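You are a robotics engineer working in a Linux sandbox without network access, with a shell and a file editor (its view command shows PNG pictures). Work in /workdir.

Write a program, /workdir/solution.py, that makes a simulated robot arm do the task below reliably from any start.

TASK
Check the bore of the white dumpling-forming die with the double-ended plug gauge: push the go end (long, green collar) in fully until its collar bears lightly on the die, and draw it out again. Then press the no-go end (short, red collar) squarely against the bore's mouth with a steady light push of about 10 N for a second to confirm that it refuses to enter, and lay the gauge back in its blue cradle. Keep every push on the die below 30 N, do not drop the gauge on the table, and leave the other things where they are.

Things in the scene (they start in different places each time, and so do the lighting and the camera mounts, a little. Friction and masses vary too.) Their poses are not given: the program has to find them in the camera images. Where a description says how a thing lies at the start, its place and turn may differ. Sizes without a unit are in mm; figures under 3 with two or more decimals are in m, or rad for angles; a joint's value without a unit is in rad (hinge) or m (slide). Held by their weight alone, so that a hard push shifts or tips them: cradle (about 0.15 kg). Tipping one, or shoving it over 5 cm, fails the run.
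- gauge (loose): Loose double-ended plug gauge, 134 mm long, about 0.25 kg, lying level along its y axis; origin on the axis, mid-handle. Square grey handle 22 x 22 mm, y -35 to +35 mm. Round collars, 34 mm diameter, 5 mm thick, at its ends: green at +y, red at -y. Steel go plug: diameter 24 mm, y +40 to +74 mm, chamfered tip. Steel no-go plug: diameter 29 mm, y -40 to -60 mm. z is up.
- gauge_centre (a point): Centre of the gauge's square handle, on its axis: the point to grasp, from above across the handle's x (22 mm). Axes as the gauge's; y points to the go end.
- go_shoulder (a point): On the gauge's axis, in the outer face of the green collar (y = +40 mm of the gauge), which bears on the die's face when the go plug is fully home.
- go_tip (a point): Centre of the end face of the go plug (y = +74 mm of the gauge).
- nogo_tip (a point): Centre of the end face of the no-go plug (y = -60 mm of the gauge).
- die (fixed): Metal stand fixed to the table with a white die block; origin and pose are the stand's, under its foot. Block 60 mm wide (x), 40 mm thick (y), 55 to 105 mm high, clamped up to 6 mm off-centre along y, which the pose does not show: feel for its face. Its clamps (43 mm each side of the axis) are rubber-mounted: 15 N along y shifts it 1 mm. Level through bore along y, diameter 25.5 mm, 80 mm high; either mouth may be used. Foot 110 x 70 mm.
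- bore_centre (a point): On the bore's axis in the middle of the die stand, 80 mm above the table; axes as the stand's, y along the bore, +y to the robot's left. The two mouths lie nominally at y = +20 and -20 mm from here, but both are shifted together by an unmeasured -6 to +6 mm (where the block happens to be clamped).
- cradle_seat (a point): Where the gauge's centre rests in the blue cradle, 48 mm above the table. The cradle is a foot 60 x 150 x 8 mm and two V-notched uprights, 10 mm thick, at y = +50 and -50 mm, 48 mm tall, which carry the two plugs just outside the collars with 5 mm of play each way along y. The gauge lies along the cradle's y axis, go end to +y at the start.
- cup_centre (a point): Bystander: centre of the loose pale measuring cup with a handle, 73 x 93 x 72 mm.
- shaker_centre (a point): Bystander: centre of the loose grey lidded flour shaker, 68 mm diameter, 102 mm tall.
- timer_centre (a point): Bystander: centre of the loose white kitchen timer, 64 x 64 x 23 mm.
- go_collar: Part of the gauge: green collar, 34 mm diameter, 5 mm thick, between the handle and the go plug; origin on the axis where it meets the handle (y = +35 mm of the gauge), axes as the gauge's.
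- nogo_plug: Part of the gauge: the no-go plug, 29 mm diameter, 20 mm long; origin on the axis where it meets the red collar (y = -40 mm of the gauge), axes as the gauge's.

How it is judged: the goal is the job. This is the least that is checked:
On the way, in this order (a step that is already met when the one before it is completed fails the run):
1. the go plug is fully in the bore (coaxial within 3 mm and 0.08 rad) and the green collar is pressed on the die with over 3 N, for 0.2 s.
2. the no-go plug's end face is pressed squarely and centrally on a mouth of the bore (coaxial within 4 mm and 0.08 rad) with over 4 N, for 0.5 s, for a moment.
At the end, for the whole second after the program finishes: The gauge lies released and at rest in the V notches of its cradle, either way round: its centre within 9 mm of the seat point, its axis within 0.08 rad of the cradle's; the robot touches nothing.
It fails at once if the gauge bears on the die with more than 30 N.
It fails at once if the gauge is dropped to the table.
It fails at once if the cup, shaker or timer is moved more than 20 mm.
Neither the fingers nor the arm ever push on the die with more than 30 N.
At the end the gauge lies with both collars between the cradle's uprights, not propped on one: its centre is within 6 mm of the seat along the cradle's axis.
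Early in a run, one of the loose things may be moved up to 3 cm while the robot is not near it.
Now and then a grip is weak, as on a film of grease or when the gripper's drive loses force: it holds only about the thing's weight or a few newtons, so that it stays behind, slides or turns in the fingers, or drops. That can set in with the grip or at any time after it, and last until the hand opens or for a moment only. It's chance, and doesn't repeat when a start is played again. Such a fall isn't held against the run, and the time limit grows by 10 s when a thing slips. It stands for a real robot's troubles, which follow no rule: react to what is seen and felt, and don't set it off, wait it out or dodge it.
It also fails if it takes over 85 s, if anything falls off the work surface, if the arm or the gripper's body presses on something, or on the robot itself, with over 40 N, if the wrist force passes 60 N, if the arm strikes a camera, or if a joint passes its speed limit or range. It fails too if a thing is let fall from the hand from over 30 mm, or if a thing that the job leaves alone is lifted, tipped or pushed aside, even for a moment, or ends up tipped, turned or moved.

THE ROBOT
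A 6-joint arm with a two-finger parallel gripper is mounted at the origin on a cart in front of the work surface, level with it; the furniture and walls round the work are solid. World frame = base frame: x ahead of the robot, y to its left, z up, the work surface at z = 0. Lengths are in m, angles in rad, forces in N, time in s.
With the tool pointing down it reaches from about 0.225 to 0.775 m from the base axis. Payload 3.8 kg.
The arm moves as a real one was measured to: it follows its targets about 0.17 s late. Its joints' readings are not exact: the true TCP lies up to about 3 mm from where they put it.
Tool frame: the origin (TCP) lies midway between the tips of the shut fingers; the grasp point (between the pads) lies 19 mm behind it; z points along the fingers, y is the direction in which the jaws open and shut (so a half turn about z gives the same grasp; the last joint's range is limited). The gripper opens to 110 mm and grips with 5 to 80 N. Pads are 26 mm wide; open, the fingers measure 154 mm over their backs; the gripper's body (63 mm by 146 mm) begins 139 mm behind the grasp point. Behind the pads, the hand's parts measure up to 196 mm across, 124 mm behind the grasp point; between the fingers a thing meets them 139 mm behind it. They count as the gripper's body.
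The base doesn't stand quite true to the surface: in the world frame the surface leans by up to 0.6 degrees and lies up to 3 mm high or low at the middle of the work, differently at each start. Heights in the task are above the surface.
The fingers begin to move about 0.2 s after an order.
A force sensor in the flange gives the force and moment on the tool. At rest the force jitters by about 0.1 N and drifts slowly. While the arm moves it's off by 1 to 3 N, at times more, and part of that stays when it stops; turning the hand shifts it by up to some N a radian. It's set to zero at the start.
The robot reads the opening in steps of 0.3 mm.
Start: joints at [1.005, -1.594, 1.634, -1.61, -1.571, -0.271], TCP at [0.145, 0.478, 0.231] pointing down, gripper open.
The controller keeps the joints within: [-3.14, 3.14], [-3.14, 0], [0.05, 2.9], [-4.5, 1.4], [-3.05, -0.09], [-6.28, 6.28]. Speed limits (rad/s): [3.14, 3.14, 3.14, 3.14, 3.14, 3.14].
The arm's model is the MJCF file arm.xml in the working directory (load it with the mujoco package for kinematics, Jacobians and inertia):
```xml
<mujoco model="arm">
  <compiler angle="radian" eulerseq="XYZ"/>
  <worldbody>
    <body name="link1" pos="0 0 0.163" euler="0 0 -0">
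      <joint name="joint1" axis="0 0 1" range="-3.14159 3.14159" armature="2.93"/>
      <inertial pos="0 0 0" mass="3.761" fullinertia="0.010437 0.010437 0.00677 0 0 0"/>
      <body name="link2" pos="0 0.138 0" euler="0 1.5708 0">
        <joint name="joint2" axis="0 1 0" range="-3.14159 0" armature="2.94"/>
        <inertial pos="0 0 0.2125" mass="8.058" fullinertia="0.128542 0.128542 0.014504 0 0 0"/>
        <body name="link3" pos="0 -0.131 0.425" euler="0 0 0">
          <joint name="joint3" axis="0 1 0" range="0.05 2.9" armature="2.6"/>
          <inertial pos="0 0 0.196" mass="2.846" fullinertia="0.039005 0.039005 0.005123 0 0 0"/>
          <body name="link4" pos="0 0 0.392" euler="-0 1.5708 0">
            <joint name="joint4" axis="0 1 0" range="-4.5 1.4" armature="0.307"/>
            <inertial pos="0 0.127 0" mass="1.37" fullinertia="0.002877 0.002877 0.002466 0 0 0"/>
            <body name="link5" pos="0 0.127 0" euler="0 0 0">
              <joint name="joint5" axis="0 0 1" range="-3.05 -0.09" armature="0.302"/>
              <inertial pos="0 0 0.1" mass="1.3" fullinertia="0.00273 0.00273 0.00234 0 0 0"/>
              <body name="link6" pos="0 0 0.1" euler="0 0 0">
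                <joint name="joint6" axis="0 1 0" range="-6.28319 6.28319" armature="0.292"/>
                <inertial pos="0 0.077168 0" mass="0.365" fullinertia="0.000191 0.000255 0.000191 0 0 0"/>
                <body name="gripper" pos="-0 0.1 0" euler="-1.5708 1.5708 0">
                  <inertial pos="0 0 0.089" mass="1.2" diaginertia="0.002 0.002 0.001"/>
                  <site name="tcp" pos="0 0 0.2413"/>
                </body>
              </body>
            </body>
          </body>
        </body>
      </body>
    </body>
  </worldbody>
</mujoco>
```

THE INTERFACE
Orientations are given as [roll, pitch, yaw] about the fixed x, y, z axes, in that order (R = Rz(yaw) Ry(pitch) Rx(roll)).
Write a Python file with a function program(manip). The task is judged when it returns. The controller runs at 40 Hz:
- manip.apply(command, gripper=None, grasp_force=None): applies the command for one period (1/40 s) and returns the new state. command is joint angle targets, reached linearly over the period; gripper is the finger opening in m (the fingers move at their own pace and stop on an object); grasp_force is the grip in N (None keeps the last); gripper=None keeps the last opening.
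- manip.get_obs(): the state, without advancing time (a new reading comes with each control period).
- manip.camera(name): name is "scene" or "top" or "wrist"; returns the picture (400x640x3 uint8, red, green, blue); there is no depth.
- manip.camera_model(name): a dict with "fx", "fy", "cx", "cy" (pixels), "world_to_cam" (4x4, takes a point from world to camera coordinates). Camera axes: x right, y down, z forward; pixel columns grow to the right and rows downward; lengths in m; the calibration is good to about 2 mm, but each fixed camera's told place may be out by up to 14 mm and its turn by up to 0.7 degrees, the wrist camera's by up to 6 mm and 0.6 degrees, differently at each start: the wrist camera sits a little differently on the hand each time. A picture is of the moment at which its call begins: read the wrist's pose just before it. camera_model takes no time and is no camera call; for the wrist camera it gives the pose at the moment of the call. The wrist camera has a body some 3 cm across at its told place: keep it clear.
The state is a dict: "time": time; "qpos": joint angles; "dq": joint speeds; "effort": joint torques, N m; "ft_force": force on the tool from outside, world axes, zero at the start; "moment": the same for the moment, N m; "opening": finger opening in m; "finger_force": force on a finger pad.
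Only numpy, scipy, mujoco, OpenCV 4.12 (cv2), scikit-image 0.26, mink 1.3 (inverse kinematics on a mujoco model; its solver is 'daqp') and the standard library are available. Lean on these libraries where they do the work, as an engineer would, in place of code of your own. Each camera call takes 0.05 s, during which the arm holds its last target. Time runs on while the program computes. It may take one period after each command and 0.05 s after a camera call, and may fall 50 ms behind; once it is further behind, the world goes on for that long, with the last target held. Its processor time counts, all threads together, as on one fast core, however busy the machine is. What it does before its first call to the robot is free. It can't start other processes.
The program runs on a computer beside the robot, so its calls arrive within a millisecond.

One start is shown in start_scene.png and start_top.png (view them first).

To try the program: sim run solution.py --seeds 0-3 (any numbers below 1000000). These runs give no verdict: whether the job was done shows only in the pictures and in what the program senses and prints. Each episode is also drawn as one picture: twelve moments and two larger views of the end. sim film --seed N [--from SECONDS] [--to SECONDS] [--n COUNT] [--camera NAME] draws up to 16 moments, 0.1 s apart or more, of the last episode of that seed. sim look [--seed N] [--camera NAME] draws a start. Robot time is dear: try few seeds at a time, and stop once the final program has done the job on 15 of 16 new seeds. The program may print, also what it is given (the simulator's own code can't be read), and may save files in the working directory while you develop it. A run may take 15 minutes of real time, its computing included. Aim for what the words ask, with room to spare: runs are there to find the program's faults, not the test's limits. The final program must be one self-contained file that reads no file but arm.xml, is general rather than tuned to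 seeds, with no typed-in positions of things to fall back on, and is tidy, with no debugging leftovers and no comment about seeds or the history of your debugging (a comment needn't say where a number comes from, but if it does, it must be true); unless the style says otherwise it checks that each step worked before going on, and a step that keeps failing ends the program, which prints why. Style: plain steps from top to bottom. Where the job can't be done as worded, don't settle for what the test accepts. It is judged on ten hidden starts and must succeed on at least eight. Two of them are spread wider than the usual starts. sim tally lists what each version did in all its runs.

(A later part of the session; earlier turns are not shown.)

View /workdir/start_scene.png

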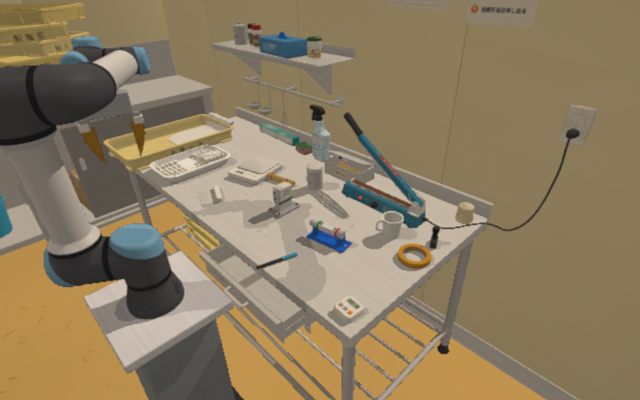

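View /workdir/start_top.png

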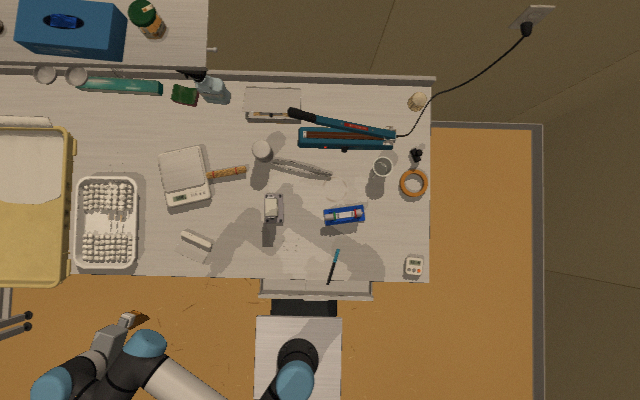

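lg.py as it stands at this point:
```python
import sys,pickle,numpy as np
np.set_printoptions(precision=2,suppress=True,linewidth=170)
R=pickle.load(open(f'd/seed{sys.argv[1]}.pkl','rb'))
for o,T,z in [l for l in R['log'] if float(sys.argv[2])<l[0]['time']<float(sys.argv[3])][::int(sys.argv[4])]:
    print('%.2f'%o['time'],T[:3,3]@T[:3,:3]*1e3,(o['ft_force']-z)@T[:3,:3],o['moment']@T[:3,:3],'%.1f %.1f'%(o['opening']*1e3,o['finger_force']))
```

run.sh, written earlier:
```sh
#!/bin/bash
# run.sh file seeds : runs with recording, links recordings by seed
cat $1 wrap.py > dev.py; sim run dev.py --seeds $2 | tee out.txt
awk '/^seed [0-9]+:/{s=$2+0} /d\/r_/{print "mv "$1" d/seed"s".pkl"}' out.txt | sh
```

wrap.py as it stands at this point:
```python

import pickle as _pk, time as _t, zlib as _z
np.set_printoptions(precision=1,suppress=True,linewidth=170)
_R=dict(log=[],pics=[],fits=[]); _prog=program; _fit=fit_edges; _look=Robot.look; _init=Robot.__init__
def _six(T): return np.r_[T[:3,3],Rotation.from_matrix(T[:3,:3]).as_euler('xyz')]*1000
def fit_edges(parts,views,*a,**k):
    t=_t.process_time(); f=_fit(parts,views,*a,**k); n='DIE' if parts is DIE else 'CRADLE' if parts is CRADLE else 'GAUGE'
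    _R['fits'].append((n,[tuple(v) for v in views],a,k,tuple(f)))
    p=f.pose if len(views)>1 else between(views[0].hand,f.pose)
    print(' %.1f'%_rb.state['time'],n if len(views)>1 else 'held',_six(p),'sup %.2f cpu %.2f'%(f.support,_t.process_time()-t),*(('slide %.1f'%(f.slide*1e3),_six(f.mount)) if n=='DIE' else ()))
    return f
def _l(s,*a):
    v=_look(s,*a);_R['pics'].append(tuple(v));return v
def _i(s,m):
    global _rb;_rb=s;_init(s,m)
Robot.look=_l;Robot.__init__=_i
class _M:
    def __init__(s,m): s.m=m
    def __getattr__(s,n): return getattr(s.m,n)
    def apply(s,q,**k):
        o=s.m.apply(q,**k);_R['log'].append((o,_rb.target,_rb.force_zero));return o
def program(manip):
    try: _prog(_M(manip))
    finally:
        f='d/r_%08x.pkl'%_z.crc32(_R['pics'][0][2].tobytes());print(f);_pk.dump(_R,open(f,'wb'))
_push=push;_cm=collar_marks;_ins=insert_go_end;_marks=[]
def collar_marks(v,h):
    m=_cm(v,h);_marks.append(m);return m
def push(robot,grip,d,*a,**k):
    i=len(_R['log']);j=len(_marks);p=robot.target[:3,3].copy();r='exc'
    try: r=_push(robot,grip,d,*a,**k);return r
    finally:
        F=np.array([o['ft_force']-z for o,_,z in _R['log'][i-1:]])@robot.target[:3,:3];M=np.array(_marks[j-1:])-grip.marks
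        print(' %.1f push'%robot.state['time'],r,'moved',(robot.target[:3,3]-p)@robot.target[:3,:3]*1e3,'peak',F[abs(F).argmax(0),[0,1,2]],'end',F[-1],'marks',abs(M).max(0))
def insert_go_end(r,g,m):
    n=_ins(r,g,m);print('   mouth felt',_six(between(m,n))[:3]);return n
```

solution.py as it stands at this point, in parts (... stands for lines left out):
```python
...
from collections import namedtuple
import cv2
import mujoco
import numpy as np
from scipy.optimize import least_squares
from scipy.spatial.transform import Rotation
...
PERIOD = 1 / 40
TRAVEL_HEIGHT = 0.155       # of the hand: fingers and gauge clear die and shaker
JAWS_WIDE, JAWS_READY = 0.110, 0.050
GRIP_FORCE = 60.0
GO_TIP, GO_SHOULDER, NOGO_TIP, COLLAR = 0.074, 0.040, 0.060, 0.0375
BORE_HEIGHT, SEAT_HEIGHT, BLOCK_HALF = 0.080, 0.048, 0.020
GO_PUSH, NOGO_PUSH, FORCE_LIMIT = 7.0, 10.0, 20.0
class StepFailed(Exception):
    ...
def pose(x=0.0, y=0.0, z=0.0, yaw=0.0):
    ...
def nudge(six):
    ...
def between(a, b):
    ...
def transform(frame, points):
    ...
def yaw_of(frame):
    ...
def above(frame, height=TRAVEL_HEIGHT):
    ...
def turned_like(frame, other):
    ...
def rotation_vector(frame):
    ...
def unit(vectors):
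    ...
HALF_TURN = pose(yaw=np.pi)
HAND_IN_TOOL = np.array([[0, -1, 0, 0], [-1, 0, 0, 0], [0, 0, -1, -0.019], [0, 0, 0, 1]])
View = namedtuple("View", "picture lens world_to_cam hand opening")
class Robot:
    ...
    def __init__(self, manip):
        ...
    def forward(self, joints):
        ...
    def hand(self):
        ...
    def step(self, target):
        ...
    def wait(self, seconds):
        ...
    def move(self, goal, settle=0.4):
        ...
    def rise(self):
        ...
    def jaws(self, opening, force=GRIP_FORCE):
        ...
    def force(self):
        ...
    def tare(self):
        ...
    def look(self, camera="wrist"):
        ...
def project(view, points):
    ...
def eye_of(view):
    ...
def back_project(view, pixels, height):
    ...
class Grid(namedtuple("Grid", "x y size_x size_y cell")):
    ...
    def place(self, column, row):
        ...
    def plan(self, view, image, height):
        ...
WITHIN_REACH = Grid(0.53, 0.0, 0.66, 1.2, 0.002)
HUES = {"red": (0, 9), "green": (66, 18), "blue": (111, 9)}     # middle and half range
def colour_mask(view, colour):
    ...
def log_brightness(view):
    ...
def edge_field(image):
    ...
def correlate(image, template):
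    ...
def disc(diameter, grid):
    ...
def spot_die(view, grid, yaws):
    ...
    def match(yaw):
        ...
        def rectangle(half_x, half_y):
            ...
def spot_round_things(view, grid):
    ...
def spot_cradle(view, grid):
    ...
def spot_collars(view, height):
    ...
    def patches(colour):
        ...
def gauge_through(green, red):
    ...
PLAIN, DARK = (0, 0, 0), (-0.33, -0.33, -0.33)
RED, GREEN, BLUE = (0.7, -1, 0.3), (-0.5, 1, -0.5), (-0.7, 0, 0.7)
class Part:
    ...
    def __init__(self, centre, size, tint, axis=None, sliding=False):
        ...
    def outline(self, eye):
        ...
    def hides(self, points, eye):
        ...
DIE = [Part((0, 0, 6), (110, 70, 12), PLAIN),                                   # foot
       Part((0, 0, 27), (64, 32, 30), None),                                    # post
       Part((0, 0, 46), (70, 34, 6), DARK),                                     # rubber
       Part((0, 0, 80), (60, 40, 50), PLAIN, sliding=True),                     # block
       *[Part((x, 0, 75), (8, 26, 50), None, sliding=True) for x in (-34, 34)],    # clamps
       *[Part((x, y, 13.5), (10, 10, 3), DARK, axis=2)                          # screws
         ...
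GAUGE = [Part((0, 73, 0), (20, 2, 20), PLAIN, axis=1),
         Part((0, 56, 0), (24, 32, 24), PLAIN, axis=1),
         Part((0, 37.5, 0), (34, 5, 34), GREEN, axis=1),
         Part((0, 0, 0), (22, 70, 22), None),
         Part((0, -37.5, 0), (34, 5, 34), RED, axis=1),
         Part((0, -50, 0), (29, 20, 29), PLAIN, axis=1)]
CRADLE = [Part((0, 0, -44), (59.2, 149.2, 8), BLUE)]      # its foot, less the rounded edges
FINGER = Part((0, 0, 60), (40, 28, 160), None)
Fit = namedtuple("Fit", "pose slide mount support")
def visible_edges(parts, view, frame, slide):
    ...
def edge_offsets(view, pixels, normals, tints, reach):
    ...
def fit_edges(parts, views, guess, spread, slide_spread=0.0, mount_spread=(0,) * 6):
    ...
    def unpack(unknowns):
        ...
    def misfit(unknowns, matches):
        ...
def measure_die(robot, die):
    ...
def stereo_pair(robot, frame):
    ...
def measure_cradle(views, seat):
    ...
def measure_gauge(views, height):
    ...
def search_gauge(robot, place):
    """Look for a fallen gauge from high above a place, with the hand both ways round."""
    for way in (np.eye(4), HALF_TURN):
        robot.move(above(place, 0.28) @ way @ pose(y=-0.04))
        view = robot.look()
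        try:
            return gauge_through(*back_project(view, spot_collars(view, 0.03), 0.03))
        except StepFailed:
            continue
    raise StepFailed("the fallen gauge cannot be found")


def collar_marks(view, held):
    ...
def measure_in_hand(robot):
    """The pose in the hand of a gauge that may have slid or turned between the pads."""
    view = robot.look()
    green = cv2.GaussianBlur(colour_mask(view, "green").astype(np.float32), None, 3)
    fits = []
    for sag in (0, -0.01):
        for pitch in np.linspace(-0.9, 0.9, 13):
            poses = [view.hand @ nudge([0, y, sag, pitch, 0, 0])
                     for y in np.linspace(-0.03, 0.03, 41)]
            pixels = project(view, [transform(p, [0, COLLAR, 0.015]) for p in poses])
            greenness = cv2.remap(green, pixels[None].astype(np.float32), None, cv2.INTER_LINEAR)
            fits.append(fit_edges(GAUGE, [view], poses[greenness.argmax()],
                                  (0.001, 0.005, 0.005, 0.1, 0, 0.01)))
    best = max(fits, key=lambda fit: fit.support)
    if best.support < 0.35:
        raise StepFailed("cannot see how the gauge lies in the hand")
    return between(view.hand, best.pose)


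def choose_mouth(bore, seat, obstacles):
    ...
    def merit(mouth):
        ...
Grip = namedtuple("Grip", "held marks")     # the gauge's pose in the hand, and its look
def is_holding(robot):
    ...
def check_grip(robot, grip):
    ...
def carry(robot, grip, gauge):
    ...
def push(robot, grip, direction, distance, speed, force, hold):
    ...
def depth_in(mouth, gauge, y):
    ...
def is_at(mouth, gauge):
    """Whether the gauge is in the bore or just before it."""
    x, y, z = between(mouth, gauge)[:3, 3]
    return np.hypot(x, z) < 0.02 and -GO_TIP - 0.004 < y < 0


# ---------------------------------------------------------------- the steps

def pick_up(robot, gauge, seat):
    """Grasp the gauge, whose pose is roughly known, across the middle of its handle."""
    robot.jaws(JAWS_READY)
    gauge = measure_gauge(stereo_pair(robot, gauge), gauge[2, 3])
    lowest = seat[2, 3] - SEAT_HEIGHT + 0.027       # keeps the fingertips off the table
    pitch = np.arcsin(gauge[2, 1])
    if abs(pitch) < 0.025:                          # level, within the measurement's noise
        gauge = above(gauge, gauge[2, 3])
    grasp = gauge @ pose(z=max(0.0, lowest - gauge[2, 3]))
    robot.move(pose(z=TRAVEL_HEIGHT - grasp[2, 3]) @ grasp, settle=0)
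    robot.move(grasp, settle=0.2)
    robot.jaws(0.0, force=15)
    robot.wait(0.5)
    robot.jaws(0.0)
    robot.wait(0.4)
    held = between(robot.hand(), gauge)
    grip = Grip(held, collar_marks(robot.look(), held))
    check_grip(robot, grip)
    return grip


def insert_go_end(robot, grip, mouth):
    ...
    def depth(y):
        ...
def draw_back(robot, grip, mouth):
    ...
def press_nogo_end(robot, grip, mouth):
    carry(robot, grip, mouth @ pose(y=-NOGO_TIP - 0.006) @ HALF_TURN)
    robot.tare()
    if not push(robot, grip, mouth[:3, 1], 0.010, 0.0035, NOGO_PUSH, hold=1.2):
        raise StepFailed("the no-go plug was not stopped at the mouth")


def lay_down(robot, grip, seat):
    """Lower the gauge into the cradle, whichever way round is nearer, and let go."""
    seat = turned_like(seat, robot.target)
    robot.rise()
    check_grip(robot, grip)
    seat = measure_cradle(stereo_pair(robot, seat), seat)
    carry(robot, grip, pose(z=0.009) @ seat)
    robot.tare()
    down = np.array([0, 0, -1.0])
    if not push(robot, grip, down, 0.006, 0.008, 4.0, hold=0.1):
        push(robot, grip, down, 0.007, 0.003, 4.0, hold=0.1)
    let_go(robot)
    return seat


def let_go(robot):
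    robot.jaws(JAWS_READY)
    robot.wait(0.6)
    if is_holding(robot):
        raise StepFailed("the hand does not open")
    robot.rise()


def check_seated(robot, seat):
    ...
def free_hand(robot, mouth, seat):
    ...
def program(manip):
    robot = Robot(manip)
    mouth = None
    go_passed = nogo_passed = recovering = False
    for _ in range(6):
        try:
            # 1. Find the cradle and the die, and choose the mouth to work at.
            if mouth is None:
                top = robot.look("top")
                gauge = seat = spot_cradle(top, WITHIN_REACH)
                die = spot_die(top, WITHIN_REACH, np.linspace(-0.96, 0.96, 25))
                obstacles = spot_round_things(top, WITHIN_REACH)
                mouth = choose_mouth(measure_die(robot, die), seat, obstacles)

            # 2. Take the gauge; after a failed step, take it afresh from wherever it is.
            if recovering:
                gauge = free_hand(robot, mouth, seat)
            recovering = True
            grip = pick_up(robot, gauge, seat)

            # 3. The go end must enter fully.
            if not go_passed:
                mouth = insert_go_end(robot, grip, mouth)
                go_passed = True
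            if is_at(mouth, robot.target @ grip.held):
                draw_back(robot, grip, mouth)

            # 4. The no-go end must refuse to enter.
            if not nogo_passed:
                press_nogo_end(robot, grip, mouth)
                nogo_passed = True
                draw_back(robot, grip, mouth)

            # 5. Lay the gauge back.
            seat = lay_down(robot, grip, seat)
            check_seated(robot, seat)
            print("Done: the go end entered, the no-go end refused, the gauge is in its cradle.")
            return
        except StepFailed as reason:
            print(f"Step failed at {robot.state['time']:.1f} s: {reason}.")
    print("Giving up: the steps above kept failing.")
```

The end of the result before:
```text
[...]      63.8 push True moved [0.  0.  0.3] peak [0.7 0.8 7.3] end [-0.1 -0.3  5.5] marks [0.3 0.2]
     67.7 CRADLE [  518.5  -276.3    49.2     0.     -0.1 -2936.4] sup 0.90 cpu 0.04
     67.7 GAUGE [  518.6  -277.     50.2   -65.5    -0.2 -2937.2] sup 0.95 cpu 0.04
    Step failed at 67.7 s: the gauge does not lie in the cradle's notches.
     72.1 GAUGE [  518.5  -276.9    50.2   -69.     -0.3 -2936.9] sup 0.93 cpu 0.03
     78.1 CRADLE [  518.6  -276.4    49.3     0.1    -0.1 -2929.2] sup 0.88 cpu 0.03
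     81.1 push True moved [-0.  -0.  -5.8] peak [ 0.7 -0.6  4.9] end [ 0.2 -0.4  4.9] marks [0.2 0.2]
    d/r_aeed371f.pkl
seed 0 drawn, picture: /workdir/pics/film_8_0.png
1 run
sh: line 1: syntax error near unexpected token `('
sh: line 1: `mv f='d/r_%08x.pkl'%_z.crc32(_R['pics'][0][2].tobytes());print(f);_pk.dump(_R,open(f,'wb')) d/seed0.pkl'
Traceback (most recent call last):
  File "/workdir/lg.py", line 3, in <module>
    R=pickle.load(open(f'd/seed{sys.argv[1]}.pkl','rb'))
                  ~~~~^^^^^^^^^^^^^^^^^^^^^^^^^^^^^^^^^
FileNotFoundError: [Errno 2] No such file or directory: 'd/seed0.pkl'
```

```bash
cd /workdir; rm -f d/r_*; python - <<'E'
s=open('solution.py').read()
def rep(a,b):
    global s
    assert s.count(a)==1,a
    s=s.replace(a,b)
rep('''    """Lower the gauge into the cradle, whichever way round is nearer, and let go."""
    seat = turned_like(seat, robot.target)
''','''    """Lower the gauge into the cradle and let go."""
''')
rep('''def pick_up(robot, gauge, seat):
    """Grasp the gauge, whose pose is roughly known, across the middle of its handle."""
    robot.jaws(JAWS_READY)
    gauge = measure_gauge(stereo_pair(robot, gauge), gauge[2, 3])
''','''def pick_up(robot, gauge, seat):
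    """Grasp the gauge across the middle of its handle."""
    robot.jaws(JAWS_READY)
''')
rep('''    held = between(robot.hand(), gauge)
    grip = Grip(held, collar_marks(robot.look(), held))
    check_grip''','''    view = robot.look()
    squared = fit_edges(GAUGE, [view], gauge, (0.001, 0.001, 0, 0, 0, 0.01))
    held = between(view.hand, squared.pose if squared.support > 0.7 else gauge)
    grip = Grip(held, collar_marks(view, held))
    check_grip''')
rep("-NOGO_TIP - 0.006) @","-NOGO_TIP - 0.005) @");rep("0.010, 0.0035, NOGO","0.009, 0.002, NOGO")
rep('''        raise StepFailed("the hand does not open")
    robot.rise()
''','''        raise StepFailed("the hand does not open")
    robot.rise()
    robot.jaws(JAWS_WIDE)
''')
rep('''    mouth = None
    go_passed = nogo_passed = recovering = False
''','''    gauge = None
    go_passed = nogo_passed = False
''')
a=s.index("            # 1. Find the cradle");b=s.index("            # 3. The go")
s=s[:a]+'''            # 1. Find the things; after a failed step, free the hand and find the gauge again.
            if gauge is None:
                top = robot.look("top")
                seat = spot_cradle(top, WITHIN_REACH)
                die = spot_die(top, WITHIN_REACH, np.linspace(-0.96, 0.96, 25))
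                obstacles = spot_round_things(top, WITHIN_REACH)
                mouth = choose_mouth(measure_die(robot, die), seat, obstacles)
                views = stereo_pair(robot, seat)
                seat = measure_cradle(views, seat)
                gauge = measure_gauge(views, SEAT_HEIGHT)
                seat = turned_like(seat, gauge)     # the gauge lies level only this way round
            else:
                gauge = free_hand(robot, mouth, seat)
                gauge = measure_gauge(stereo_pair(robot, gauge), gauge[2, 3])

            # 2. Take the gauge.
            grip = pick_up(robot, gauge, seat)

'''+s[b:]
open('solution.py','w').write(s)
w=open('wrap.py').read()
w=w.replace("_R['pics'].append(tuple(v));return v","(_R['pics'].append(tuple(v)) if len(_R['pics'])<7 else None);return v")
open('wrap.py','w').write(w)
E
sed -i 's#/d\\/r_/#/^ *d\\/r_/#' run.sh; ./run.sh solution.py 1-3;python lg.py 1 12 28 6
```

```text
seed 1: ran (76.91 s, 1.06 s of it while the program computed)
  peaks (forces smoothed over 0.04 s; joint_speed as a share of its limit): {'wrist_N': 9.32, 'joint_speed': 0.79}
  printed:
     8.3 DIE [ 490.1 -332.5    1.2   -1.6    9.5  225.1] sup 0.97 cpu 0.15 slide 0.6 [ 0.1 -1.8  0.  -6.5 -2.  12.4]
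     11.7 CRADLE [548.  193.   47.8   0.4   0.6 -71.9] sup 0.92 cpu 0.03
     11.7 GAUGE [548.1 193.1  47.4   5.   -0.6 -74.1] sup 0.93 cpu 0.03
     14.2 held [ 0.1  0.3 -0.   0.   0.1  6.7] sup 0.89 cpu 0.02
     21.2 push False moved [-0.1  9.   0. ] peak [ 7.2 -9.  -2.3] end [-0.2  0.6 -0.7] marks [0.1 0.1]
     23.3 push False moved [-0.2 26.2  0. ] peak [-1.  -1.3 -0.7] end [-0.6 -0.6  0.2] marks [0.1 0. ]
     26.6 push True moved [-0.   3.6  0. ] peak [-1.1 -6.3  1.5] end [-0.  -6.   1.4] marks [0.1 0.1]
       mouth felt [ 0.  -0.  -0.5]
     29.0 push False moved [  0.3 -43.    0. ] peak [-1.1 -6.1  1.5] end [-0.7  0.4 -0.4] marks [0.1 0.1]
     39.8 push True moved [ 0.  -7.2  0.1] peak [9.2 9.7 1.9] end [-0.2  9.3  1.6] marks [0.2 0.1]
     40.5 push False moved [-0.1 10.5  0. ] peak [0.6 9.5 1.6] end [ 0.1  0.2 -0.7] marks [0.1 0.1]
     44.3 CRADLE [548.4 192.9  47.5  -0.3   0.3 -64.5] sup 0.87 cpu 0.04
     47.3 push False moved [ 0.   0.  -6.2] peak [-1.1 -1.5  0.7] end [ 0.2 -0.1  0.2] marks [0.1 0. ]
     48.5 push True moved [ 0.  0. -3.] peak [ 1.3 -0.4  4.1] end [ 0.  -0.2  4.1] marks [0.1 0. ]
     52.5 CRADLE [548.5 192.9  47.7  -0.6  -0.2 -64.1] sup 0.93 cpu 0.03
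     52.5 GAUGE [ 550.3  192.    43.8  -83.1    5.  -100. ] sup 0.60 cpu 0.04
    Step failed at 52.5 s: the gauge does not lie in the cradle's notches.
     56.8 GAUGE [547.5 191.3  59.2 232.4   3.9 -40.9] sup 0.42 cpu 0.04
    Step failed at 56.8 s: the gauge's outline does not match the pictures.
     61.1 GAUGE [ 551.5  191.9   46.1  -33.2    1.7 -127. ] sup 0.62 cpu 0.04
     63.8 held [-0.2  0.1  0.   0.  -0.  27.4] sup 0.94 cpu 0.02
     67.2 CRADLE [551.9 192.4  47.5   0.1   0.4 -96.6] sup 0.87 cpu 0.03
     70.2 push False moved [ 0.  -0.  -6.2] peak [-0.4 -0.8 -1. ] end [ 0.1  0.6 -0.6] marks [0.1 0. ]
     71.6 push True moved [ 0.  -0.  -3.4] peak [-0.6  0.9  2.8] end [-0.2  0.8  2.8] marks [0.2 0.2]
     75.5 CRADLE [552.4 192.4  47.8  -0.6  -0.2 -71.9] sup 0.91 cpu 0.03
     75.5 GAUGE [552.6 192.2  47.7   0.3  -0.4 -73.8] sup 0.95 cpu 0.03
    Done: the go end entered, the no-go end refused, the gauge is in its cradle.
    d/r_13367ed9.pkl
seed 2: ran (74.2 s, 2.02 s of it while the program computed)
  peaks (forces smoothed over 0.04 s; joint_speed as a share of its limit): {'wrist_N': 9.54, 'joint_speed': 0.8}
  printed:
     8.0 DIE [ 481.   168.2   -1.5    8.5   -5.4 -203.5] sup 0.96 cpu 0.15 slide -2.3 [-1.8 -0.3  0.  -1.1  1.8 22.7]
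     11.3 CRADLE [ 529.7 -180.3   43.8   -0.2   -0.5 -354.8] sup 0.92 cpu 0.04
     11.3 GAUGE [ 529.3 -181.6   43.6    8.5    0.  -355.1] sup 0.90 cpu 0.04
     14.0 held [ 0.   0.6 -0.   0.   0.   7.4] sup 0.89 cpu 0.02
     20.5 push False moved [-0.1  9.   0. ] peak [-0.6  0.9 -2.5] end [-0.   0.1 -0.3] marks [0.3 0.2]
     22.6 push False moved [-0.2 26.2  0. ] peak [-0.9  1.1  0.8] end [ 0.2 -0.6 -0.4] marks [0.3 0.2]
     25.3 push exc moved [-0.   4.6  0.1] peak [-0.9 -3.   1.8] end [-0.1 -2.8  1.5] marks [1.7 0.8]
    Step failed at 25.3 s: the gauge slipped in the fingers.
     25.6 held [  -0.1   -6.1   -0.6 -927.4   -0.9   -0.7] sup 0.21 cpu 0.02
     25.6 held [  -0.3   -7.7    0.2 -778.8    1.7    1.8] sup 0.18 cpu 0.02
     25.6 held [   0.    -7.6   -1.4 -613.1   -0.8   -1.2] sup 0.07 cpu 0.02
     25.6 held [  -0.2   -7.6   -1.6 -293.1   -0.3   -0.8] sup 0.13 cpu 0.02
     25.6 held [   0.4   -7.1   -1.3 -239.2   -0.4   -1.5] sup 0.16 cpu 0.02
     25.6 held [  0.2  -7.1 -11.8 -83.6  -0.2  -2. ] sup 0.31 cpu 0.02
     25.6 held [  0.5  -1.1  -1.4 -18.4   0.1   6.9] sup 0.28 cpu 0.02
     25.6 held [ 0.5  0.4  1.7 20.3 -0.6  7.3] sup 0.27 cpu 0.02
     25.6 held [ -0.    6.8  -1.1 279.9  -0.3   1. ] sup 0.21 cpu 0.02
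     25.6 held [ -0.3   9.9  -4.4 437.8   1.4  -2.9] sup 0.11 cpu 0.02
     25.6 held [ -0.4  16.2  -1.8 597.3  -2.    2.9] sup 0.13 cpu 0.02
     25.6 held [ -0.4  23.8   1.6 749.1  -1.6   1.8] sup 0.09 cpu 0.02
     25.6 held [ -0.4  26.4   2.2 813.4  -0.6   0.6] sup 0.15 cpu 0.02
     25.6 held [  -0.4   -7.9   -7.6 -935.6    0.1    0.1] sup 0.18 cpu 0.02
     25.6 held [  -0.2   -9.9  -10.7 -749.3    0.8    0.9] sup 0.17 cpu 0.02
     25.6 held [  -0.2  -11.1  -10.7 -594.7    0.4    0.6] sup 0.12 cpu 0.02
     25.6 held [   0.4   -9.4  -16.2 -220.4   -0.1   -0.3] sup 0.26 cpu 0.02
     25.6 held [  -0.1   -8.8  -16.  -165.4    0.6    2.5] sup 0.35 cpu 0.02
     25.6 held [  -0.    -8.2  -14.4 -128.8    0.2    1.2] sup 0.35 cpu 0.02
     25.6 held [  0.2  -6.7 -11.  -68.5  -0.1  -2.5] sup 0.32 cpu 0.02
     25.6 held [ -0.9   0.5  -8.5 112.    0.3  -2.6] sup 0.17 cpu 0.02
     25.6 held [  0.6   6.8  -3.9 292.4  -1.    3.2] sup 0.20 cpu 0.02
     25.6 held [ -0.6   8.6 -10.1 397.2   1.3  -2.8] sup 0.18 cpu 0.02
     25.6 held [ -0.1  13.1 -12.6 547.    0.7  -1. ] sup 0.11 cpu 0.02
     25.6 held [  0.1  19.3 -12.4 714.9   0.3  -0.4] sup 0.07 cpu 0.02
     25.6 held [  0.2  26.6 -11.6 912.7   0.9  -0.7] sup 0.07 cpu 0.02
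     30.0 GAUGE [ 467.7  104.8   73.3   57.5    0.3 -205.9] sup 0.52 cpu 0.04
     32.5 held [ 0.4  0.5 -0.   0.   0.   7.9] sup 0.39 cpu 0.02
     33.6 push exc moved [-0.  1.  0.] peak [-0.1  0.9  1. ] end [ 0.1 -0.3  0.2] marks [1.8 5.3]
    Step failed at 33.6 s: the gauge slipped in the fingers.
     34.0 held [  -0.2   -2.1    2.8 -912.4   -0.3   -0.2] sup 0.20 cpu 0.02
     34.0 held [   0.3   -3.9    0.5 -799.    -0.4   -0.5] sup 0.21 cpu 0.02
     34.0 held [   0.3   -5.     2.2 -579.2   -1.7   -2.5] sup 0.10 cpu 0.02
     34.0 held [   0.2   -3.8    3.2 -414.3   -0.5   -1.2] sup 0.09 cpu 0.02
     34.0 held [  -0.3   -1.9   -1.5 -155.7    0.1    0.2] sup 0.23 cpu 0.02
     34.0 held [  -0.2   -1.9   -1.8 -149.4    0.2    1.6] sup 0.29 cpu 0.02
     34.0 held [ 0.2  0.9 -5.5 41.7 -0.1  2.5] sup 0.34 cpu 0.02
     34.0 held [ 0.4  2.2 -2.7 68.5 -0.1  0.7] sup 0.31 cpu 0.02
     34.0 held [ -0.   10.4   5.6 306.    1.   -3.2] sup 0.23 cpu 0.02
     34.0 held [  0.3  13.5  -2.2 470.    1.2  -2.4] sup 0.17 cpu 0.02
     34.0 held [  0.2  19.   -0.6 605.8   0.3  -0.5] sup 0.09 cpu 0.02
     34.0 held [ -0.   23.5   2.7 690.2   0.   -0. ] sup 0.13 cpu 0.02
     34.0 held [  0.4  27.2   0.1 843.1   0.5  -0.5] sup 0.09 cpu 0.02
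     34.0 held [   0.4   -4.6  -10.5 -849.3   -1.9   -1.6] sup 0.19 cpu 0.02
     34.0 held [   0.3   -6.4  -10.5 -716.4   -0.2   -0.3] sup 0.15 cpu 0.02
     34.0 held [   0.2   -6.7  -10.3 -659.4   -2.2   -3. ] sup 0.13 cpu 0.02
     34.0 held [   1.2   -6.6  -15.7 -437.3    1.9    4. ] sup 0.17 cpu 0.02
     34.0 held [  -0.1   -4.1  -16.7 -128.     0.5    2.5] sup 0.39 cpu 0.02
     34.0 held [  -0.    -4.   -15.4 -141.4    0.5    3.3] sup 0.37 cpu 0.02
     34.0 held [ 0.  -0.9 -9.9 -1.3  0.   0.4] sup 0.37 cpu 0.02
     34.0 held [ -1.    3.3 -11.  179.9   0.9  -5.7] sup 0.24 cpu 0.02
     34.0 held [  0.7  11.   -0.8 362.1  -0.5   1.5] sup 0.22 cpu 0.02
     34.0 held [ -0.1  13.3  -6.1 468.6   1.2  -2.3] sup 0.19 cpu 0.02
     34.0 held [  0.5  17.1  -8.1 612.8   0.1  -0.1] sup 0.17 cpu 0.02
     34.0 held [  0.3  19.9  -8.7 695.2   1.7  -2. ] sup 0.13 cpu 0.02
     34.0 held [  0.2  27.6  -7.9 882.9   0.6  -0.5] sup 0.11 cpu 0.02
     38.3 GAUGE [ 467.7  104.5   73.4   59.     0.5 -202.8] sup 0.51 cpu 0.04
     40.9 held [ 0.3  0.7 -0.   0.  -0.   7.1] sup 0.38 cpu 0.02
     42.0 push False moved [-0.   1.4  0. ] peak [ 0.4 -0.9 -2.6] end [-0.  -0.9 -0.1] marks [0.5 0.2]
     45.4 push True moved [0.  3.1 0.1] peak [-1.1 -6.2  1.8] end [-1.  -6.2  1.3] marks [0.6 0.3]
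       mouth felt [-0.1 -0.4 -0.3]
     47.8 push False moved [ -0. -43.   0.] peak [-1.5 -6.2  2.3] end [-1.  -0.   1.8] marks [0.7 0.3]
     59.2 push True moved [ 0.  -7.9 -0. ] peak [4.9 9.6 2.5] end [ 1.2  9.4 -1.1] marks [0.6 0.3]
     59.9 push False moved [ 0. 11. -0.] peak [ 1.3  9.6 -1.2] end [ 0.5 -0.  -0.3] marks [0.6 0.3]
     64.5 CRADLE [ 530.  -180.3   43.4    0.6    0.4 -344.4] sup 0.88 cpu 0.03
     67.6 push False moved [ 0.  -0.  -6.2] peak [ 3.8  0.6 -0.6] end [ 0.2 -0.1 -0.5] marks [0.2 0.1]
     68.8 push True moved [ 0. -0. -3.] peak [-0.5  0.9  3.6] end [-0.2  0.9  3.6] marks [0.6 0.3]
     72.8 CRADLE [ 530.1 -180.4   43.6    0.1   -0.1 -335.7] sup 0.93 cpu 0.03
     72.8 GAUGE [ 530.4 -180.2   43.8    5.4   -0.  -336.3] sup 0.91 cpu 0.04
    Done: the go end entered, the no-go end refused, the gauge is in its cradle.
    d/r_6fd13a15.pkl
seed 3: ran (54.33 s, 1.02 s of it while the program computed)
  peaks (forces smoothed over 0.04 s; joint_speed as a share of its limit): {'wrist_N': 9.46, 'joint_speed': 0.81}
  printed:
     8.0 DIE [583.6  -1.7  -0.5  -5.7 -12.1  40.7] sup 0.96 cpu 0.14 slide 2.4 [ 1.2 -2.   0.  -6.4 -5.5 13.4]
     11.4 CRADLE [ 449.8 -324.9   43.8    0.4   -0.3 -272. ] sup 0.91 cpu 0.03
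     11.4 GAUGE [ 449.4 -324.8   44.8    6.9   -0.  -274.7] sup 0.90 cpu 0.03
     14.1 held [ 0.   0.3 -0.   0.   0.1  6.9] sup 0.99 cpu 0.02
     21.7 push False moved [-0.1  9.   0. ] peak [ 1.6  2.5 -3. ] end [0.5 0.3 0.1] marks [0.1 0.1]
     23.7 push False moved [-0.2 26.2  0. ] peak [ 0.9 -0.8 -0.7] end [ 0.  -0.5  0.2] marks [0.1 0.1]
     27.1 push True moved [-0.   3.4  0. ] peak [ 1.1 -6.2  1.5] end [ 0.9 -5.9  1.3] marks [0.1 0.1]
       mouth felt [ 0.2 -0.2 -0.2]
     29.5 push False moved [  0.3 -43.   -0. ] peak [ 0.9 -6.2  1.3] end [0.3 0.8 0.1] marks [0.1 0.1]
     40.4 push True moved [ 0.  -6.8  0.1] peak [1.2 9.6 1.8] end [-0.1  9.6  1.3] marks [1.5 0.5]
     41.0 push False moved [-0.1 10.   0. ] peak [-0.7  9.6  1.3] end [-0.  -0.3 -0.3] marks [0.6 0.4]
     45.1 CRADLE [ 449.8 -324.8   43.7    0.1    0.1 -267. ] sup 0.88 cpu 0.03
     48.1 push False moved [ 0.  -0.  -6.2] peak [ 0.7 -0.7 -0.4] end [-0.6  0.2 -0.1] marks [0.1 0.1]
     49.0 push True moved [-0.  0. -2.] peak [-1.7  1.   5.5] end [-1.7  1.   5.5] marks [0.1 0.1]
     52.9 CRADLE [ 450.  -324.9   44.    -0.    -0.1 -266.4] sup 0.92 cpu 0.03
     52.9 GAUGE [ 449.6 -325.1   44.6    3.9    0.  -268.4] sup 0.93 cpu 0.04
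    Done: the go end entered, the no-go end refused, the gauge is in its cradle.
    d/r_6b65529f.pkl
seed 1 drawn, picture: /workdir/pics/film_11_1.png
seed 2 drawn, picture: /workdir/pics/film_11_2.png
seed 3 drawn, picture: /workdir/pics/film_11_3.png
3 run
12.03 [558.64 198.24 155.  ] [ 3.   -0.41  0.05] [-0.14 -0.11  0.02] 84.7 0.0
12.18 [541.45 221.11 155.  ] [ 0.87  1.23 -0.03] [-0.02 -0.03  0.02] 51.8 0.0
12.32 [532.49 232.89 155.  ] [ 1.61  0.91 -0.45] [0.11 0.08 0.02] 50.2 0.0
12.47 [532.29 233.16 147.79] [0.48 1.58 1.04] [0.08 0.07 0.01] 49.9 0.0
12.62 [532.29 233.16 123.08] [0.98 1.53 1.72] [0.01 0.01 0.01] 49.9 0.0
12.78 [532.29 233.16  90.01] [0.7  0.74 1.63] [0.   0.   0.01] 49.9 0.0
12.93 [532.29 233.16  61.22] [2.17 1.43 1.31] [-0.   -0.01 -0.  ] 49.9 0.0
13.07 [532.29 233.16  47.69] [ 0.77  2.16 -0.63] [ 0.   -0.01  0.  ] 49.9 0.0
13.22 [532.29 233.16  47.4 ] [ 1.35  1.25 -0.2 ] [-0.01 -0.    0.01] 49.9 0.0
13.38 [532.29 233.16  47.4 ] [1.28 1.7  0.52] [-0.02 -0.01  0.01] 49.9 0.0
13.53 [532.29 233.16  47.4 ] [1.35 1.54 0.52] [-0.02 -0.01  0.02] 47.0 0.0
13.68 [532.29 233.16  47.4 ] [0.98 1.31 0.85] [-0.01  0.02 -0.  ] 20.9 15.0
13.82 [532.29 233.16  47.4 ] [0.94 1.57 0.63] [-0.01  0.04 -0.  ] 20.9 15.0
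13.97 [532.29 233.16  47.4 ] [1.52 1.2  0.83] [-0.02  0.02  0.04] 19.6 59.9
14.12 [532.29 233.16  47.4 ] [1.27 1.63 0.8 ] [-0.03  0.02  0.03] 19.6 59.9
14.38 [532.29 233.16  47.69] [1.   1.59 0.84] [-0.03  0.02  0.03] 19.6 59.9
14.53 [532.29 233.16  61.22] [ 0.55  1.81 -3.78] [-0.02  0.01  0.01] 19.6 59.9
14.68 [532.29 233.16  90.01] [ 1.79  1.54 -4.22] [-0.01  0.    0.02] 19.6 59.9
14.82 [532.29 233.16 123.08] [ 1.57  0.96 -2.97] [-0.   -0.02  0.01] 19.6 59.9
14.97 [532.29 233.16 147.79] [ 1.43  0.8  -2.03] [-0.01 -0.02  0.02] 19.6 59.9
15.18 [531.91 233.74 155.  ] [ 1.12  1.05 -2.08] [-0.   -0.01  0.01] 19.6 59.9
15.32 [513.24 260.6  154.86] [ 1.18  2.14 -3.41] [ 0.16 -0.01  0.02] 19.6 59.9
15.47 [463.6  319.81 154.57] [ 0.48  1.8  -1.78] [0.2  0.03 0.01] 19.6 59.9
15.62 [379.47 393.08 154.23] [-1.91  0.79 -2.83] [0.17 0.08 0.  ] 19.6 59.9
15.78 [263.65 458.23 154.02] [-1.24 -0.23 -5.28] [0.09 0.11 0.01] 19.6 59.9
15.93 [127.47 497.83 154.12] [-0.83 -2.15 -1.92] [-0.    0.09 -0.01] 19.6 59.9
16.07 [-13.28 504.75 154.59] [ 2.79 -6.45 -4.6 ] [-0.04  0.02  0.01] 19.6 59.9
16.23 [-143.98  481.73  155.4 ] [ 2.76 -8.34 -3.09] [-0.04 -0.05  0.03] 19.6 59.9
16.38 [-253.52  438.21  156.38] [ 4.98 -7.44 -1.87] [ 0.01 -0.11  0.07] 19.6 59.9
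16.52 [-334.77  388.1   157.33] [ 7.41 -7.71 -4.15] [ 0.07 -0.12  0.09] 19.6 59.9
16.68 [-384.94  347.13  158.02] [ 7.7  -7.21 -1.99] [ 0.13 -0.12  0.13] 19.6 59.9
16.82 [-404.62  328.39  158.32] [ 7.47 -8.65 -3.57] [ 0.18 -0.12  0.13] 19.6 59.9
17.02 [-405.09  327.97  151.26] [ 7.2  -8.73 -1.37] [ 0.03 -0.05  0.15] 19.6 59.9
17.18 [-405.31  327.93  128.28] [ 6.11 -9.68 -1.31] [-0.04 -0.02  0.15] 19.6 59.9
17.32 [-405.56  327.89  101.54] [ 7.05 -8.52 -3.39] [-0.05 -0.03  0.15] 19.6 59.9
17.48 [-405.72  327.86   85.53] [ 6.28 -8.7  -2.92] [-0.05 -0.01  0.15] 19.6 59.9
17.62 [-405.73  327.86   84.37] [ 7.25 -9.54 -3.04] [-0.05 -0.02  0.16] 19.6 59.9
17.77 [-405.73  327.86   84.37] [ 6.96 -9.54 -2.35] [-0.06 -0.02  0.15] 19.6 59.9
17.93 [-405.73  327.86   84.37] [ 6.82 -9.53 -1.95] [-0.06 -0.02  0.15] 19.6 59.9
18.12 [-405.74  329.86   84.37] [ 6.77 -9.52 -1.87] [-0.09 -0.02  0.15] 19.6 59.9
18.27 [-405.75  331.86   84.37] [ 6.46 -9.12 -2.04] [-0.04 -0.02  0.14] 19.6 59.9
18.43 [-405.75  331.86   84.37] [ 7.19 -9.26 -1.9 ] [-0.04 -0.03  0.15] 19.6 59.9
18.57 [-405.75  331.86   84.37] [ 7.03 -9.37 -2.27] [-0.05 -0.02  0.16] 19.6 59.9
18.73 [-405.75  331.86   84.37] [ 7.24 -9.26 -2.25] [-0.05 -0.02  0.16] 19.6 59.9
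18.88 [-405.76  332.26   84.37] [ 0.15  0.03 -0.02] [-0.06 -0.03  0.15] 19.6 59.9
19.02 [-405.76  332.86   84.37] [0.17 0.2  0.31] [-0.05 -0.02  0.16] 19.6 59.9
19.18 [-405.77  333.46   84.37] [0.14 0.35 0.17] [-0.05 -0.02  0.15] 19.6 59.9
19.38 [-405.77  334.06   84.37] [-0.27  0.44 -0.1 ] [-0.05 -0.02  0.15] 19.6 59.9
19.52 [-405.77  334.66   84.37] [-0.22  0.77 -0.38] [-0.04 -0.02  0.15] 19.6 59.9
19.68 [-405.78  335.26   84.37] [0.19 0.21 0.07] [-0.05 -0.02  0.16] 19.6 59.9
19.88 [-405.78  335.86   84.37] [-0.29  0.44 -0.39] [-0.03 -0.02  0.15] 19.6 59.9
20.02 [-405.79  336.46   84.37] [-0.01  0.2  -0.63] [-0.04 -0.02  0.16] 19.6 59.9
20.18 [-405.79  337.06   84.37] [ 0.14 -0.01 -0.18] [-0.04 -0.02  0.15] 19.6 59.9
20.32 [-405.79  337.66   84.37] [-0.03  0.18 -0.52] [-0.04 -0.03  0.15] 19.6 59.9
20.52 [-405.8   338.26   84.37] [-0.38  0.11 -0.52] [-0.05 -0.03  0.15] 19.6 59.9
20.68 [-405.8   338.86   84.37] [-0.22  0.53 -0.23] [-0.04 -0.02  0.16] 19.6 59.9
20.82 [-405.81  339.46   84.37] [-0.02  0.44 -0.04] [-0.04 -0.02  0.16] 19.6 59.9
21.02 [-405.81  340.06   84.37] [-0.19  0.45 -0.29] [-0.05 -0.02  0.15] 19.6 59.9
21.18 [-405.81  340.66   84.37] [-0.52  0.38 -0.6 ] [-0.04 -0.02  0.14] 19.6 59.9
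21.38 [-405.82  342.26   84.37] [-0.07  0.45 -0.4 ] [-0.07 -0.02  0.15] 19.6 59.9
21.52 [-405.84  344.36   84.37] [-0.22 -0.08 -0.13] [-0.06 -0.02  0.15] 19.6 59.9
21.68 [-405.85  346.46   84.37] [-0.22 -0.   -0.1 ] [-0.05 -0.02  0.15] 19.6 59.9
21.88 [-405.87  348.56   84.37] [-0.47 -0.05 -0.03] [-0.06 -0.01  0.15] 19.6 59.9
22.02 [-405.88  350.66   84.37] [-0.03 -0.15 -0.4 ] [-0.04 -0.02  0.16] 19.6 59.9
22.18 [-405.89  352.76   84.37] [-0.31 -0.4  -0.62] [-0.05 -0.02  0.15] 19.6 59.9
22.38 [-405.91  354.86   84.37] [-0.12  0.34  0.02] [-0.03 -0.02  0.16] 19.6 59.9
22.52 [-405.92  356.96   84.37] [0.02 0.06 0.28] [-0.06 -0.02  0.15] 19.6 59.9
22.68 [-405.94  359.06   84.37] [-0.39 -0.33  0.25] [-0.04 -0.02  0.15] 19.6 59.9
22.82 [-405.95  361.16   84.37] [-0.71 -0.13  0.02] [-0.06 -0.02  0.15] 19.6 59.9
23.02 [-405.96  363.26   84.37] [-0.23 -0.68  0.15] [-0.07 -0.02  0.15] 19.6 59.9
23.18 [-405.98  365.36   84.37] [-0.64 -0.47 -0.05] [-0.05 -0.02  0.15] 19.6 59.9
23.38 [-405.99  367.17   84.37] [-0.18  0.18  0.13] [-0.02 -0.02  0.15] 19.6 59.9
23.52 [-405.99  367.55   84.37] [-0.5  -0.33 -0.04] [-0.04 -0.02  0.15] 19.6 59.9
23.68 [-406.    367.92   84.37] [-0.31 -0.3  -0.06] [-0.04 -0.02  0.15] 19.6 59.9
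23.82 [-406.    368.3    84.37] [-1.08  0.12 -0.19] [-0.04 -0.01  0.15] 19.6 59.9
24.02 [-406.    368.67   84.37] [-0.82 -0.48 -0.37] [-0.04 -0.02  0.15] 19.6 59.9
24.18 [-406.    369.05   84.37] [-0.44 -0.22  0.22] [-0.05 -0.02  0.15] 19.6 59.9
24.32 [-406.01  369.42   84.37] [-0.56 -0.53 -0.01] [-0.04 -0.02  0.15] 19.6 59.9
24.52 [-406.01  369.8    84.37] [-0.53 -0.86 -0.51] [-0.17 -0.03  0.16] 19.6 59.9
24.68 [-406.01  370.12   84.37] [-0.31 -2.38 -0.03] [-0.62 -0.07  0.13] 19.6 59.9
24.82 [-406.01  370.24   84.37] [-0.25 -3.71  0.43] [-1.   -0.1   0.13] 19.6 59.9
25.02 [-406.01  370.31   84.37] [-0.22 -4.3   0.95] [-1.2  -0.13  0.11] 19.6 59.9
25.18 [-406.01  370.38   84.37] [-0.31 -4.58  1.05] [-1.28 -0.15  0.12] 19.6 59.9
25.32 [-406.01  370.43   84.37] [-0.41 -4.64  0.96] [-1.37 -0.15  0.1 ] 19.6 59.9
25.48 [-406.01  370.49   84.38] [-0.2  -5.29  1.1 ] [-1.45 -0.17  0.1 ] 19.6 59.9
25.68 [-406.01  370.53   84.38] [-0.01 -5.34  1.04] [-1.52 -0.17  0.1 ] 19.6 59.9
25.82 [-406.01  370.56   84.38] [-0.06 -5.33  1.21] [-1.57 -0.17  0.11] 19.6 59.9
25.98 [-406.01  370.6    84.38] [-0.15 -5.88  0.88] [-1.63 -0.18  0.1 ] 19.6 59.9
26.18 [-406.01  370.62   84.39] [-0.08 -5.89  1.22] [-1.67 -0.19  0.1 ] 19.6 59.9
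26.32 [-406.01  370.65   84.39] [-0.33 -6.04  1.35] [-1.7  -0.18  0.09] 19.6 59.9
26.48 [-406.01  370.67   84.39] [-0.14 -6.32  1.39] [-1.73 -0.19  0.1 ] 19.6 59.9
26.68 [-406.01  369.68   84.4 ] [-0.05 -5.97  1.48] [-1.74 -0.18  0.09] 19.6 59.9
26.82 [-405.99  366.69   84.4 ] [-0.12  0.19 -0.11] [ 0.02 -0.03  0.15] 19.6 59.9
26.98 [-405.97  363.69   84.4 ] [-0.11  0.11 -0.47] [-0.04 -0.02  0.16] 19.6 59.9
27.18 [-405.95  360.69   84.4 ] [-0.37  0.6  -0.34] [-0.08 -0.02  0.15] 19.6 59.9
27.32 [-405.93  357.69   84.4 ] [-0.38  0.8  -0.6 ] [-0.03 -0.02  0.15] 19.6 59.9
27.48 [-405.91  354.69   84.4 ] [-0.15  0.57 -0.59] [-0.03 -0.02  0.15] 19.6 59.9
27.62 [-405.89  351.69   84.4 ] [-0.43  0.7  -0.2 ] [-0.03 -0.02  0.16] 19.6 59.9
27.82 [-405.87  348.69   84.4 ] [-0.05  0.35  0.44] [-0.03 -0.02  0.15] 19.6 59.9
27.98 [-405.85  345.69   84.4 ] [-0.27  0.33 -0.24] [-0.04 -0.02  0.15] 19.6 59.9
```

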